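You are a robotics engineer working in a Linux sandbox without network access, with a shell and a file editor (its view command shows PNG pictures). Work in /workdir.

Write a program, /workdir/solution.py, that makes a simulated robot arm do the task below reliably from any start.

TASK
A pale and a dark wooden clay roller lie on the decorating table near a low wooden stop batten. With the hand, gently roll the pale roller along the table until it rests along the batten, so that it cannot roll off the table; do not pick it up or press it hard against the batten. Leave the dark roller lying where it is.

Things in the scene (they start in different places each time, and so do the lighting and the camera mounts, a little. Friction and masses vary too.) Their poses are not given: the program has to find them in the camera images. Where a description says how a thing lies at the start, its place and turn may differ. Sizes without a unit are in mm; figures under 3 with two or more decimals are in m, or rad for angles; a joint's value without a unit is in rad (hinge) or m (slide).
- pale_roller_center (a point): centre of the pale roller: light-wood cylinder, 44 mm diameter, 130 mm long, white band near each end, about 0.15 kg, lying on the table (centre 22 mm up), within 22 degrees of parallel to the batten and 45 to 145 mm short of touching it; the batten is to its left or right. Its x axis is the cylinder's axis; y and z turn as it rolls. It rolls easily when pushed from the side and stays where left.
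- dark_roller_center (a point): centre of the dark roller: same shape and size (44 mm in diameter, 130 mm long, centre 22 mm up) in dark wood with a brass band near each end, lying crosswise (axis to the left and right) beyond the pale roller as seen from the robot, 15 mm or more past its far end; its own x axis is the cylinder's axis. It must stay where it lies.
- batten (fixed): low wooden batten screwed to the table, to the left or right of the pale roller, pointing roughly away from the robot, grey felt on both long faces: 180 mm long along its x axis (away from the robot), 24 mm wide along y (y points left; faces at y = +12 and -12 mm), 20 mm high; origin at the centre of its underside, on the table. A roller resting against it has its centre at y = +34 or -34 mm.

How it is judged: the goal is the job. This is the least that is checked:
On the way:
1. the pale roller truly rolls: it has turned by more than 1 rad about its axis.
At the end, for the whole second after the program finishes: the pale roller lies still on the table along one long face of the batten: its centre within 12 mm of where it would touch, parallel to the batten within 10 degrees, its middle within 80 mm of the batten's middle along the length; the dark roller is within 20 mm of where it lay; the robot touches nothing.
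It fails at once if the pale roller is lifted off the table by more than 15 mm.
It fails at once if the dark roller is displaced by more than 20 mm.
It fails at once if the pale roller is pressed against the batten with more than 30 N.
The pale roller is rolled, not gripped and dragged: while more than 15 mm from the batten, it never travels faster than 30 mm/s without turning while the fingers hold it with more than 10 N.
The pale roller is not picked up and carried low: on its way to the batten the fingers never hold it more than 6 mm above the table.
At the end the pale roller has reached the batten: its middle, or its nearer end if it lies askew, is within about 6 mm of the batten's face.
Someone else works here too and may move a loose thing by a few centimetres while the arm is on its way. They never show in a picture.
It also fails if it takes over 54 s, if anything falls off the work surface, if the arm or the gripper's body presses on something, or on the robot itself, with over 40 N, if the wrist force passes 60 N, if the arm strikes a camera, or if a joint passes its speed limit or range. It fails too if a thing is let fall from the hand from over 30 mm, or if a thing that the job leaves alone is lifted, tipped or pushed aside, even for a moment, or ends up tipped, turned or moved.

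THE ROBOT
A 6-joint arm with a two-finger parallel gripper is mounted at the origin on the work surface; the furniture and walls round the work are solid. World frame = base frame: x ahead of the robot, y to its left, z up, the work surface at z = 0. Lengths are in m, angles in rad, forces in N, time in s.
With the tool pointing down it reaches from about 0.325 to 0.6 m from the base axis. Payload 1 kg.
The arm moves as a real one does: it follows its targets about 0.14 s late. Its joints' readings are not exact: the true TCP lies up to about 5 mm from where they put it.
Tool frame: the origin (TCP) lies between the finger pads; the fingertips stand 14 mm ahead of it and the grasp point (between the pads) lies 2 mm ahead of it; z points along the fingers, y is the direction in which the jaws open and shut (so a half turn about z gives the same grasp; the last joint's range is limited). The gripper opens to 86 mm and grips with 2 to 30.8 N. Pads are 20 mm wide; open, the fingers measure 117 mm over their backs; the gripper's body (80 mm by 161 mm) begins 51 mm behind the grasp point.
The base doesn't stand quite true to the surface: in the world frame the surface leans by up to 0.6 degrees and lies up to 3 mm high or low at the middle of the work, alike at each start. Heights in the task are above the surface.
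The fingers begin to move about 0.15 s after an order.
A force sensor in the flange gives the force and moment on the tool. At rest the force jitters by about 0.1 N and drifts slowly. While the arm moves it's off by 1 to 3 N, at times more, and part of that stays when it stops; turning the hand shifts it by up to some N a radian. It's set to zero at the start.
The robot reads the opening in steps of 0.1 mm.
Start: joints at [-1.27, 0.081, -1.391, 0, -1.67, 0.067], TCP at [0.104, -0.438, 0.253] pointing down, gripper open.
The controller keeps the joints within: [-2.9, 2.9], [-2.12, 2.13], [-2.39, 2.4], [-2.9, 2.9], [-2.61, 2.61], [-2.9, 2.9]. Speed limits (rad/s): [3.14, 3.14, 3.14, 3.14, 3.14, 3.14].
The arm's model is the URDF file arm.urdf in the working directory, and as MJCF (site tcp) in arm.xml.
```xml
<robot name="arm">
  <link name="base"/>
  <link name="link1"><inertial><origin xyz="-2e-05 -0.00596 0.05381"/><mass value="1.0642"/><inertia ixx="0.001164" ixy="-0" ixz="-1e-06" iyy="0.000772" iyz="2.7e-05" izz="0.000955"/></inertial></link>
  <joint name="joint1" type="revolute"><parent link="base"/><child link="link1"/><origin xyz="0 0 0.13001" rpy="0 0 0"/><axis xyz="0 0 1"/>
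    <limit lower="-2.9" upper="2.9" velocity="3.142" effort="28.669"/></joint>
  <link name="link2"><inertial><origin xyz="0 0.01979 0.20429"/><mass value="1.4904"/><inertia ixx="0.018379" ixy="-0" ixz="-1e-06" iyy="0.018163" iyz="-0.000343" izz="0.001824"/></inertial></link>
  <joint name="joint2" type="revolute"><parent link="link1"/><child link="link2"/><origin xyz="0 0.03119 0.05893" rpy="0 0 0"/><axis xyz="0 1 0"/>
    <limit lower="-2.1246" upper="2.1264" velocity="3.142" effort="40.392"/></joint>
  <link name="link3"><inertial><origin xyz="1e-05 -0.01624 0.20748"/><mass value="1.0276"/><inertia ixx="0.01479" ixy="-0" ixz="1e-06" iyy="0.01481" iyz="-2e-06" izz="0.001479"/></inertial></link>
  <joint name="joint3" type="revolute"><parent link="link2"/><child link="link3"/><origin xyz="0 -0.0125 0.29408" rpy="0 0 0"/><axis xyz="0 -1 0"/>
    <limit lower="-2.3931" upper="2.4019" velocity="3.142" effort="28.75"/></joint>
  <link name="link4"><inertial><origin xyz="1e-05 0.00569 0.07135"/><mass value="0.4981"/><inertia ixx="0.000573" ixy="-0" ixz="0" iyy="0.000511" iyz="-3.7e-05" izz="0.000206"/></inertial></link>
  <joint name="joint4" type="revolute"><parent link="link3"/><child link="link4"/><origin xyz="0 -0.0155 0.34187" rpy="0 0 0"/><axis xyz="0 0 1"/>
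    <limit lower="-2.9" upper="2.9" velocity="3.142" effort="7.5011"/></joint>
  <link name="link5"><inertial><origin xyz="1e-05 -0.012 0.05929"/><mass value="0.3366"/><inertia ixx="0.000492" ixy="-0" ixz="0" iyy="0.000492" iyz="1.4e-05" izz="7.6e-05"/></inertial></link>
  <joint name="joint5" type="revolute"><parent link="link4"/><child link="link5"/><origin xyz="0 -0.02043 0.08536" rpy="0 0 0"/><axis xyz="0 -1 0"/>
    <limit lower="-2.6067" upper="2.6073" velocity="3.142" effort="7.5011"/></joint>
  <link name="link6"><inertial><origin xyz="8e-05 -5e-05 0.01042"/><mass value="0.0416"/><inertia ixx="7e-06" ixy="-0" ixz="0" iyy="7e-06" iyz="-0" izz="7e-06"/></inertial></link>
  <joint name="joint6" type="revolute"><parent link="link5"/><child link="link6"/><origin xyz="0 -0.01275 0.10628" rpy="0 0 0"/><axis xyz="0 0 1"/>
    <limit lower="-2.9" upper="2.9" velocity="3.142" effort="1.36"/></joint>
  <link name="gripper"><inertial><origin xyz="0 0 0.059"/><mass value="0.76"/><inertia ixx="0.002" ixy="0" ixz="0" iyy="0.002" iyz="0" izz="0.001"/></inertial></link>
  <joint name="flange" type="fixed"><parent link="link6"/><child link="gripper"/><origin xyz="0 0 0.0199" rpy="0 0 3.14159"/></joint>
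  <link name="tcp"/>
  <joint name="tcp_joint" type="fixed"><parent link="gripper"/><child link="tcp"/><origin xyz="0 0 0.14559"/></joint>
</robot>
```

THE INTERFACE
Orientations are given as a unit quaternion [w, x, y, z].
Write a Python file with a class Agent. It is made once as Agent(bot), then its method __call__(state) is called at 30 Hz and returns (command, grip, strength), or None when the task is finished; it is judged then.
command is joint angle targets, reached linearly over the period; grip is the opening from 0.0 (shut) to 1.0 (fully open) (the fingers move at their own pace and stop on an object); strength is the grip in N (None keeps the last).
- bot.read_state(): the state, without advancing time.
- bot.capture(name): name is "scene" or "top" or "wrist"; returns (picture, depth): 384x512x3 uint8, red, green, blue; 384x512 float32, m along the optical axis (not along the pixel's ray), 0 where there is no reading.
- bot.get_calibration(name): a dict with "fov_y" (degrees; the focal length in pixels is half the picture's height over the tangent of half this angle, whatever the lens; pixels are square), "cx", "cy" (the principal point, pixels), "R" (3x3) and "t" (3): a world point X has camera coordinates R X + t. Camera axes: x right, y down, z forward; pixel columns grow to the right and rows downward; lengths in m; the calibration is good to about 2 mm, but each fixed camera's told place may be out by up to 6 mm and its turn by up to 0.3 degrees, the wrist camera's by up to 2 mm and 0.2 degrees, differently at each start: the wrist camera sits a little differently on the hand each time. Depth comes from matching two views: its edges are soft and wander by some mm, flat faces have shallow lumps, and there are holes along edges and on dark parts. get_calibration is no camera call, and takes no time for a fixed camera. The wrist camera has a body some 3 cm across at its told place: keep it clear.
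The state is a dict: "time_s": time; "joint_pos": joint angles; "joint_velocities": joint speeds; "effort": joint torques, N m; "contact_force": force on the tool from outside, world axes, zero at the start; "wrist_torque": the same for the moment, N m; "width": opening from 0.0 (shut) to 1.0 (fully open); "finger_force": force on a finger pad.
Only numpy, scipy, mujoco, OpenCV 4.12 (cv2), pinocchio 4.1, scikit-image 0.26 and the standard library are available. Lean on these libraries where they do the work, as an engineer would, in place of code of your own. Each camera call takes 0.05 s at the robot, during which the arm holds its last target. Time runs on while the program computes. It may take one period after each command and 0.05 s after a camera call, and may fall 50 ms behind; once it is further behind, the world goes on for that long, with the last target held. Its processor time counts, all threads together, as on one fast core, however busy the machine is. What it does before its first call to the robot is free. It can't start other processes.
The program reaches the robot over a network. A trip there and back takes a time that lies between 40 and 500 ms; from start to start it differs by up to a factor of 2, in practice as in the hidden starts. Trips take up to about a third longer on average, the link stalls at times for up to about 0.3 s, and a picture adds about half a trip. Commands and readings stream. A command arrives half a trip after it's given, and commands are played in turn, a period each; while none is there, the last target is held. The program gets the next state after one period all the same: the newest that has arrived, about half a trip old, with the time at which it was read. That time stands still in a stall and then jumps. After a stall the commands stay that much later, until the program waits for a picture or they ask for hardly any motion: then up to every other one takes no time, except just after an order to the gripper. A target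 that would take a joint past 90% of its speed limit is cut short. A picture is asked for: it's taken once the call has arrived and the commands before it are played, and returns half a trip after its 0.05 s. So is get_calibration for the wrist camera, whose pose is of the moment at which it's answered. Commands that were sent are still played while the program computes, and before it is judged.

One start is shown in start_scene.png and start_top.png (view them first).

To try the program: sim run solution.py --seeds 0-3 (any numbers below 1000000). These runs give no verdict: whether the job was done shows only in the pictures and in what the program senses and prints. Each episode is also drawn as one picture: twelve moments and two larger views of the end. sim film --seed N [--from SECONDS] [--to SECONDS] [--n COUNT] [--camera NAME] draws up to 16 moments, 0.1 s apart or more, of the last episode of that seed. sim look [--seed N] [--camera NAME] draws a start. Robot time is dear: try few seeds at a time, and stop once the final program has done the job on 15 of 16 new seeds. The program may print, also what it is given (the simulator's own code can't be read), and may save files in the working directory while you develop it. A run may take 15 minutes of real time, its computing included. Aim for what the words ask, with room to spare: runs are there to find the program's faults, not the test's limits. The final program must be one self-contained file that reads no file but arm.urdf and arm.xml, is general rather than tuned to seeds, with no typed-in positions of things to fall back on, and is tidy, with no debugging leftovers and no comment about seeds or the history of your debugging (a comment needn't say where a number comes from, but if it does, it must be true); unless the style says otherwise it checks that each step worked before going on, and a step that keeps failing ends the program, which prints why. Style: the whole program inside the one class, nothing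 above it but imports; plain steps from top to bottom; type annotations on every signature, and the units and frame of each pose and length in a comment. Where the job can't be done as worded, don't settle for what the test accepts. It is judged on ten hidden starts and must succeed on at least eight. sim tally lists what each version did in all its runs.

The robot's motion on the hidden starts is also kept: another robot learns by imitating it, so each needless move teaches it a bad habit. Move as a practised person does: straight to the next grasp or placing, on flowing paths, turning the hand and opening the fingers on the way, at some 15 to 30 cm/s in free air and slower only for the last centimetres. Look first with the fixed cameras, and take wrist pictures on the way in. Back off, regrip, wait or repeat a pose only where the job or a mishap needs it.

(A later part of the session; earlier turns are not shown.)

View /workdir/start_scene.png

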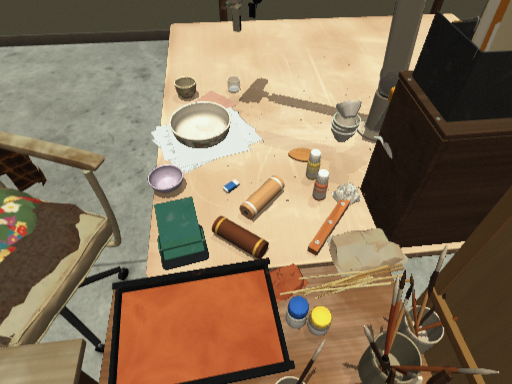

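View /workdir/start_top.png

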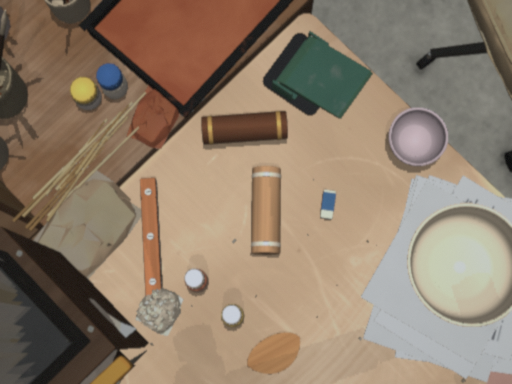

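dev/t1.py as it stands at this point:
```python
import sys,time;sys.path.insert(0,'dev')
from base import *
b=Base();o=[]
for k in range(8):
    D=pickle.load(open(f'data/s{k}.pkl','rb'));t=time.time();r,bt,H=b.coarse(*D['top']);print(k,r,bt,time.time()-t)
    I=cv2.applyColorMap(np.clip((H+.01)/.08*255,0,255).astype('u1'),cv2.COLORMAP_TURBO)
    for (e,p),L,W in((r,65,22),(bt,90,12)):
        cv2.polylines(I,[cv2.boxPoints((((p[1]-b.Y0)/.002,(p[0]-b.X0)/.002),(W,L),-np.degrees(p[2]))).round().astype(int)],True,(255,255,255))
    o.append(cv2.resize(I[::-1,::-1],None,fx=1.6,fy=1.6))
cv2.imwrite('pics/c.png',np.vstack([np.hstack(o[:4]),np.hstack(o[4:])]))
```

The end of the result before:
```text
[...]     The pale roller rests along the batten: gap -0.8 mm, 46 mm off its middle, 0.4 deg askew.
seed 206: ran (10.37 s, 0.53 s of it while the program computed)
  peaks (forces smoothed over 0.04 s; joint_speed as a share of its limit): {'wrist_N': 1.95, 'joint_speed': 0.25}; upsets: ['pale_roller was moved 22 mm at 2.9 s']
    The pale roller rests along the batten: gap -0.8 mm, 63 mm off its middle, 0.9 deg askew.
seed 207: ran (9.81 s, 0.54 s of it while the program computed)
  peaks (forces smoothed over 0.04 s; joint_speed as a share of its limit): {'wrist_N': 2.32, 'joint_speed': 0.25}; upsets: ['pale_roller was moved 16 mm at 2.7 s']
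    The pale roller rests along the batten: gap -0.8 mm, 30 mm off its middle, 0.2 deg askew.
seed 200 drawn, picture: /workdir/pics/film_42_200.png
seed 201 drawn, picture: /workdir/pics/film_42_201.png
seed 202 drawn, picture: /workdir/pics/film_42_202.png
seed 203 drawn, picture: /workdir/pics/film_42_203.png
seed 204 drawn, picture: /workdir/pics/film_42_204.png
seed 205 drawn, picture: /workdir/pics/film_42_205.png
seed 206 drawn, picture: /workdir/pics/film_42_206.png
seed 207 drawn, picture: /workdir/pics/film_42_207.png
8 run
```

```bash
cd /workdir; sim run solution.py --seeds 208-215 | grep -v 'printed:\|drawn'; python - <<'E'
import cv2,glob,numpy as np
for k in range(2):
    o=[]
    for s in range(200+8*k,208+8*k):
        I=cv2.imread(glob.glob(f'pics/film_*_{s}.png')[0]);a=cv2.resize(I[675:],None,fx=.8,fy=.8,interpolation=3);cv2.putText(a,str(s),(5,40),0,1,(0,255,255),2);o.append(a)
    cv2.imwrite(f'pics/m{k}.png',np.vstack([np.hstack(o[2*r:2*r+2]) for r in range(4)]))
E
```

View /workdir/pics/m0.png

View /workdir/pics/m1.png

```text
seed 208: ran (10.79 s, 0.53 s of it while the program computed)
  peaks (forces smoothed over 0.04 s; joint_speed as a share of its limit): {'wrist_N': 1.47, 'joint_speed': 0.25}
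    The pale roller rests along the batten: gap -0.1 mm, 8 mm off its middle, 0.6 deg askew.
seed 209: ran (10.77 s, 0.54 s of it while the program computed)
  peaks (forces smoothed over 0.04 s; joint_speed as a share of its limit): {'wrist_N': 1.4, 'joint_speed': 0.3}
    The pale roller rests along the batten: gap -0.2 mm, 48 mm off its middle, 0.6 deg askew.
seed 210: ran (9.95 s, 0.52 s of it while the program computed)
  peaks (forces smoothed over 0.04 s; joint_speed as a share of its limit): {'wrist_N': 1.62, 'joint_speed': 0.37}; upsets: ['pale_roller was moved 23 mm at 2.9 s']
    The pale roller rests along the batten: gap -0.1 mm, 21 mm off its middle, 0.6 deg askew.
seed 211: ran (10.58 s, 0.53 s of it while the program computed)
  peaks (forces smoothed over 0.04 s; joint_speed as a share of its limit): {'wrist_N': 5.92, 'joint_speed': 0.32}; upsets: ['pale_roller was moved 22 mm at 3.1 s']
    The pale roller rests along the batten: gap -0.4 mm, 5 mm off its middle, 0.5 deg askew.
seed 212: ran (17.51 s, 0.78 s of it while the program computed)
  peaks (forces smoothed over 0.04 s; joint_speed as a share of its limit): {'wrist_N': 1.85, 'joint_speed': 0.44}
    The pale roller rests along the batten: gap -0.8 mm, 48 mm off its middle, 0.6 deg askew.
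seed 213: ran (10.59 s, 0.57 s of it while the program computed)
  peaks (forces smoothed over 0.04 s; joint_speed as a share of its limit): {'wrist_N': 1.53, 'joint_speed': 0.27}
    The pale roller rests along the batten: gap -0.1 mm, 69 mm off its middle, 0.3 deg askew.
seed 214: ran (10.77 s, 0.54 s of it while the program computed)
  peaks (forces smoothed over 0.04 s; joint_speed as a share of its limit): {'wrist_N': 2.59, 'joint_speed': 0.28}; upsets: ['pale_roller was moved 24 mm at 3.2 s']
    The pale roller rests along the batten: gap -0.6 mm, 11 mm off its middle, 0.1 deg askew.
seed 215: ran (15.95 s, 0.69 s of it while the program computed)
  peaks (forces smoothed over 0.04 s; joint_speed as a share of its limit): {'wrist_N': 1.45, 'joint_speed': 0.5}; upsets: ['pale_roller was moved 25 mm at 2.8 s']
    The pale roller rests along the batten: gap -0.1 mm, 64 mm off its middle, 1.5 deg askew.
8 run
```

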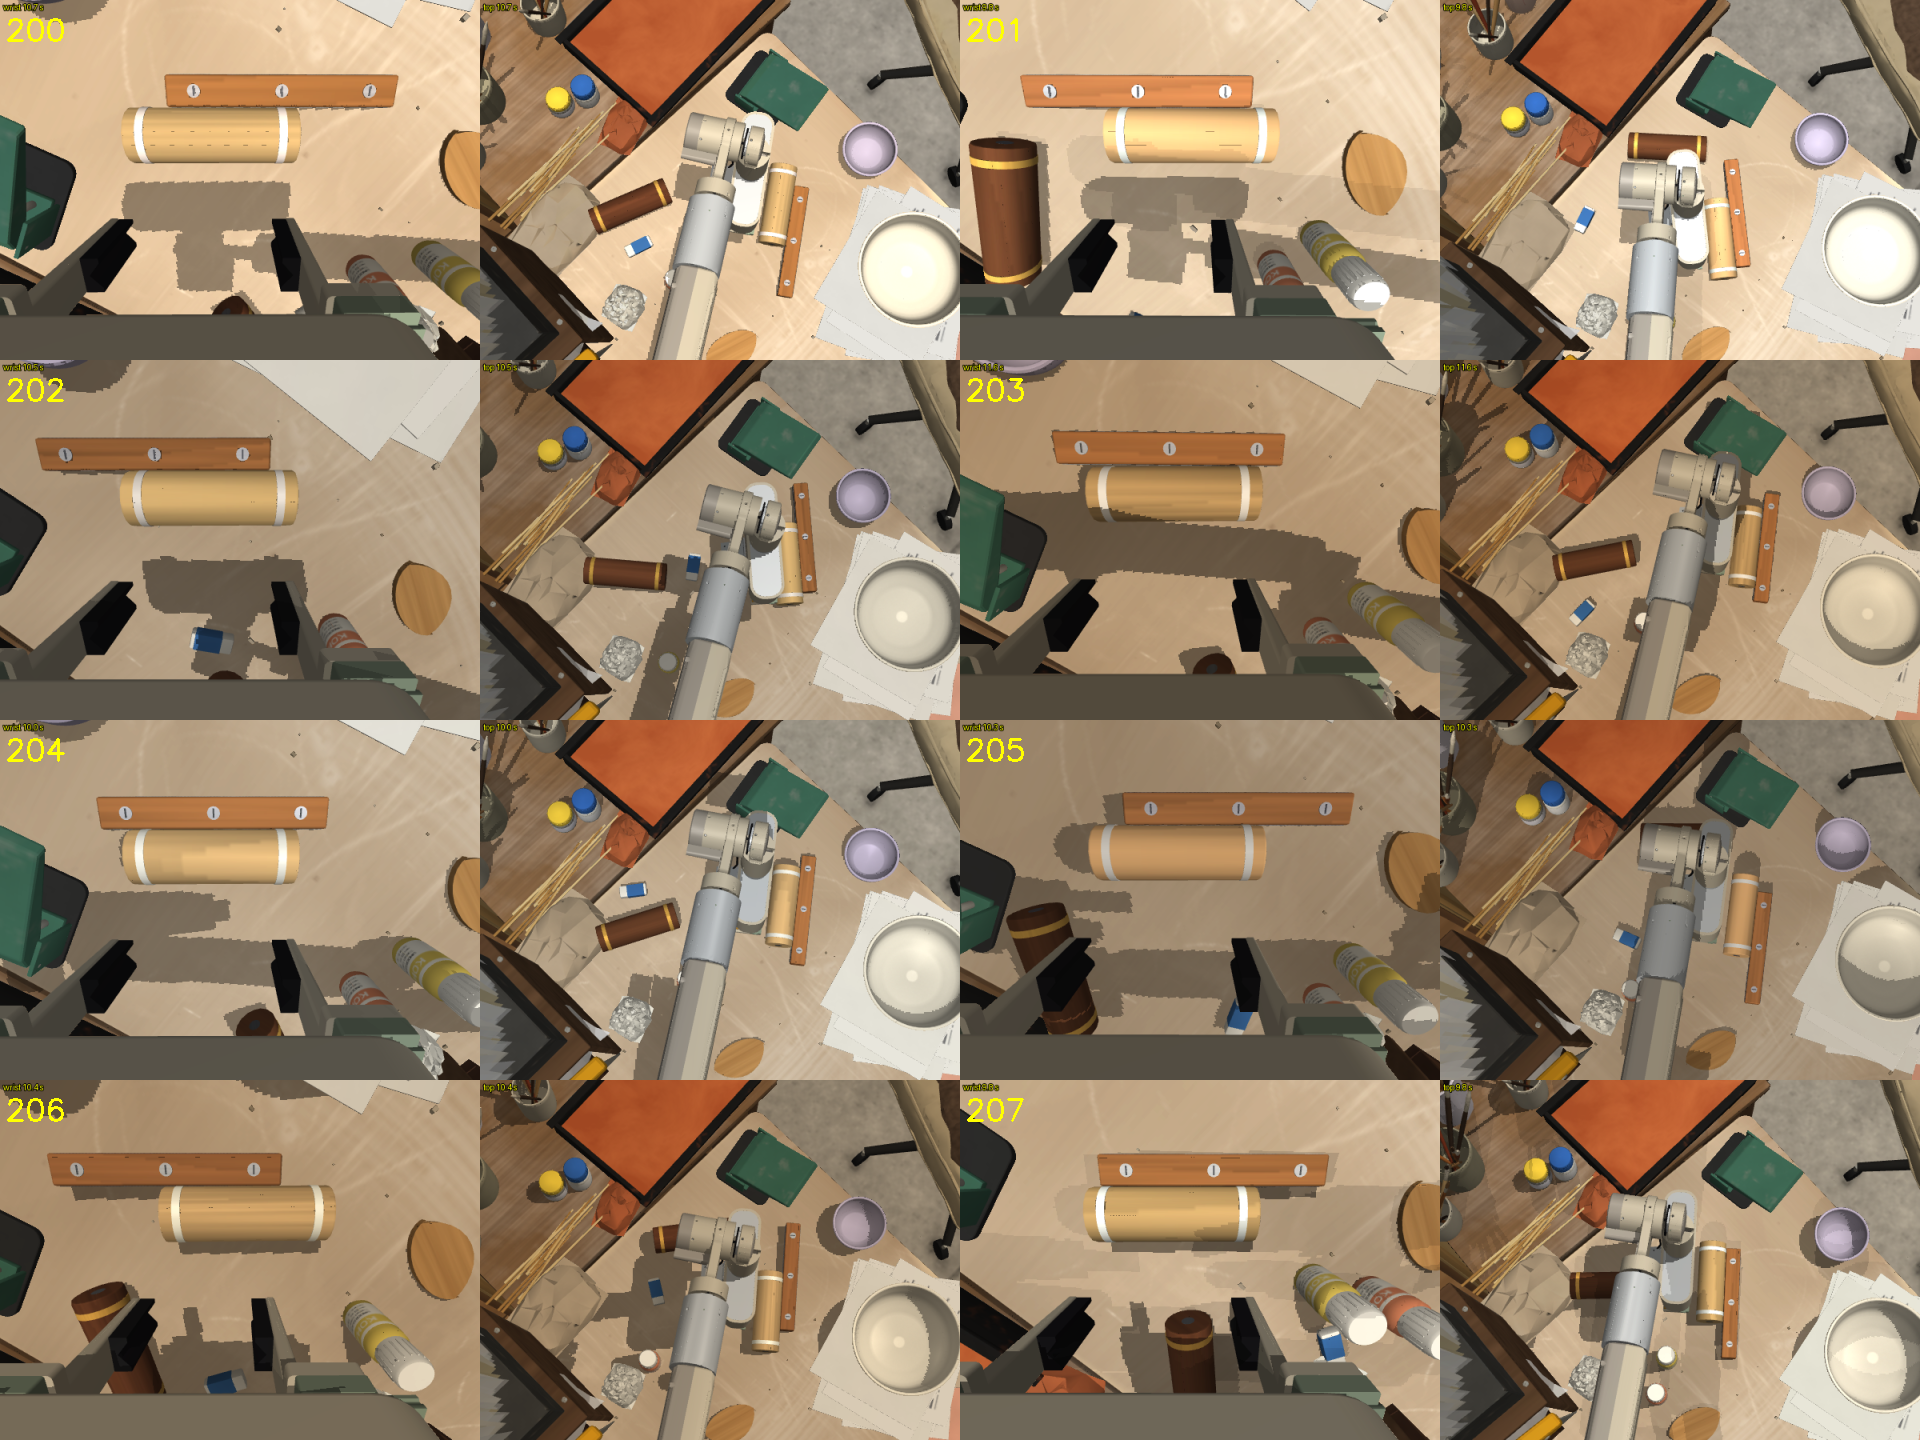

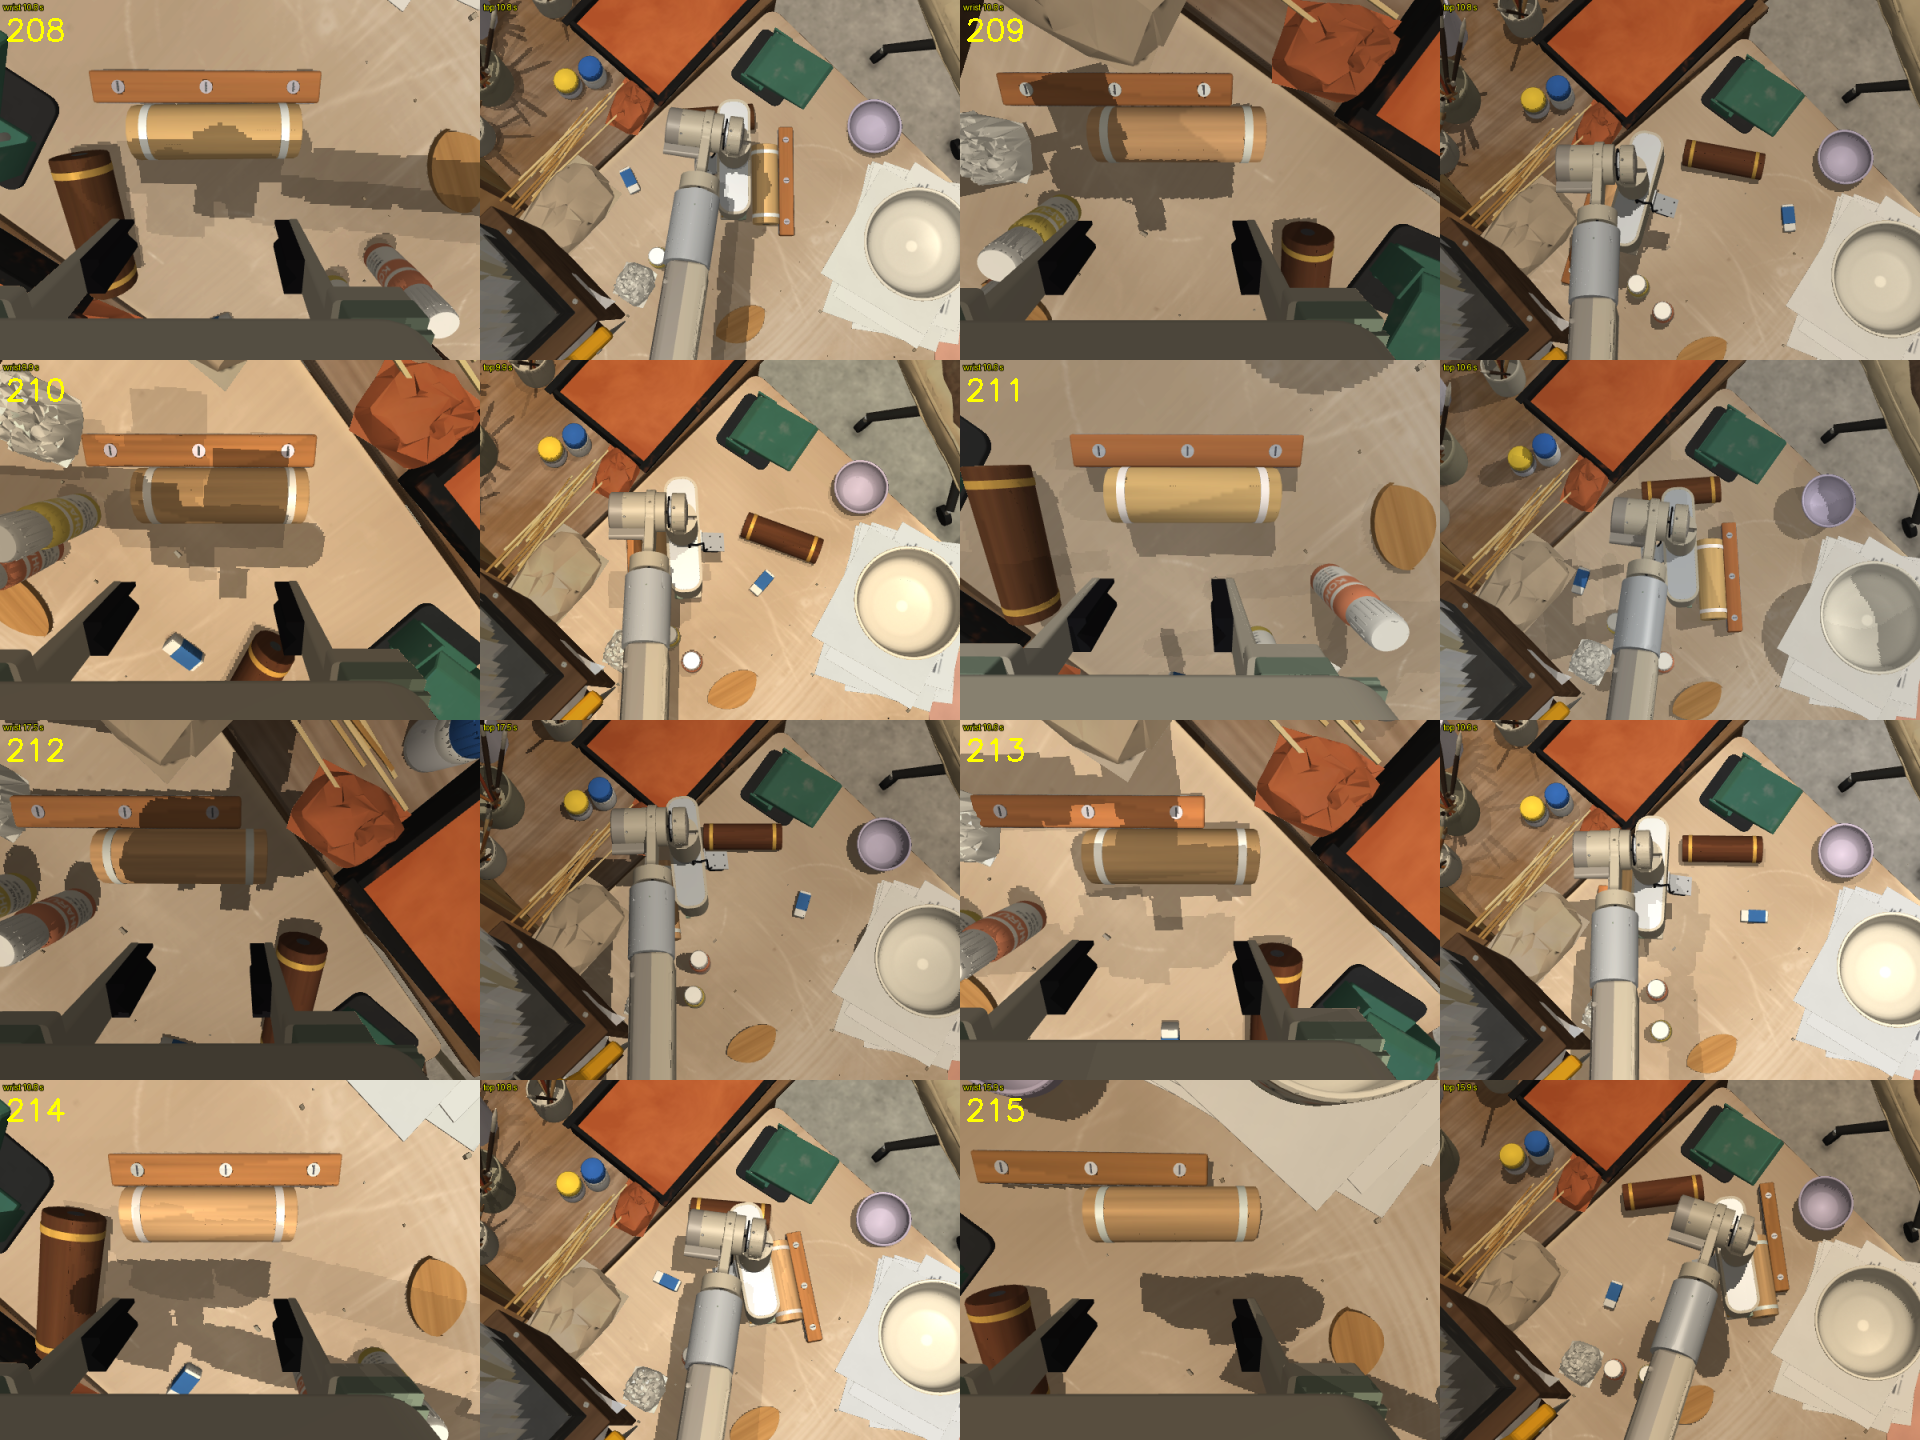

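```bash
cd /workdir; python - <<'E'
import cv2,glob,numpy as np
o=[]
for s in range(200,216):
    I=cv2.imread(glob.glob(f'pics/film_*_{s}.png')[0]);a=I[70:165,85:225];b=I[520:615,985:1125]
    g=lambda x:cv2.cvtColor(x,cv2.COLOR_BGR2GRAY)
    c=cv2.resize(np.dstack([g(b),g(b),g(a)]),None,fx=3.5,fy=3.5,interpolation=2);cv2.putText(c,str(s),(5,25),0,.8,(0,255,255),2);o.append(c)
cv2.imwrite('pics/c.png',np.vstack([np.hstack(o[4*r:4*r+4]) for r in range(4)]))
E
sim tally | tail -30; grep -n -i 'seed\|pickle\|print' solution.py
```

View /workdir/pics/c.png

```text
version 1, dev/grab.py: 8 runs, on seeds 0-7; peak wrist force 0 N, highest fall 0 mm, largest shift of a thing to be left alone 0 mm
version 2, dev/e1.py: 1 runs, on seeds 4; peak wrist force 8 N, highest fall 0 mm, largest shift of a thing to be left alone 0 mm
version 3, dev/e1.py: 1 runs, on seeds 4; peak wrist force 10 N, highest fall 0 mm, largest shift of a thing to be left alone 0 mm
version 4, dev/w.py: 7 runs, on seeds 0-3,7,10,12; peak wrist force 2 N, highest fall 0 mm, largest shift of a thing to be left alone 0 mm
version 5, dev/f.py: 1 runs, on seeds 14; peak wrist force 20 N, highest fall 1 mm, largest shift of a thing to be left alone 0 mm
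version 6, dev/w.py: 5 runs, on seeds 7,9,24,27,33; peak wrist force 2 N, highest fall 1 mm, largest shift of a thing to be left alone 0 mm
version 7, dev/f.py: 1 runs, on seeds 14; peak wrist force 6 N, highest fall 0 mm, largest shift of a thing to be left alone 0 mm
version 8, dev/w.py: 10 runs, on seeds 27,33,100-107; peak wrist force 5 N, highest fall 0 mm, largest shift of a thing to be left alone 0 mm
version 9, solution.py as it stands: 16 runs, on seeds 200-215; peak wrist force 6 N, highest fall 0 mm, largest shift of a thing to be left alone 0 mm
83:            print(f"Stopped: {reason}")
115:        print(f"The pale roller rests along the batten: gap {gap * 1000:.1f} mm, "
```

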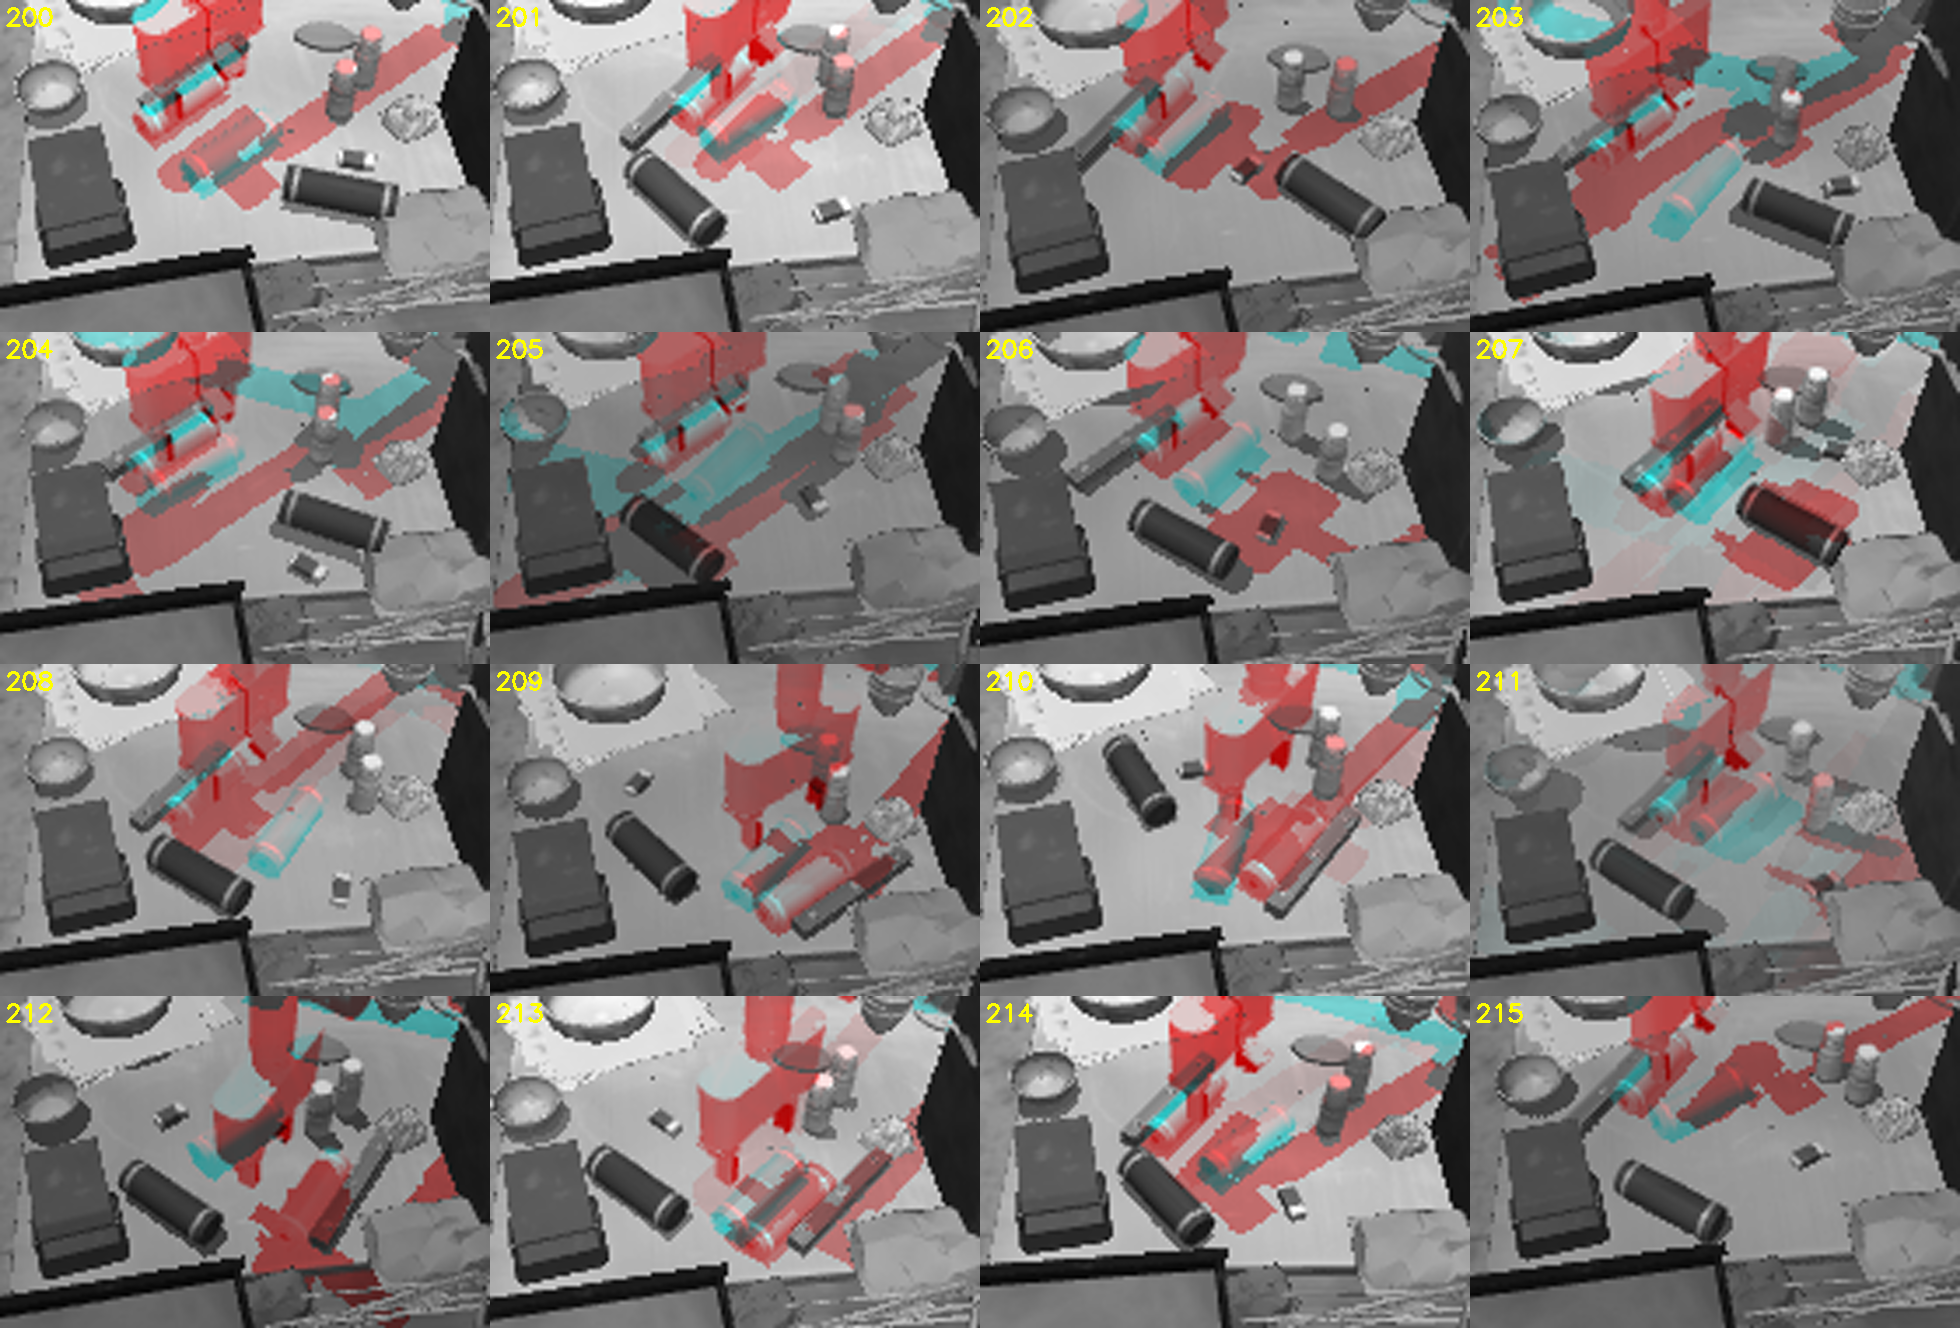

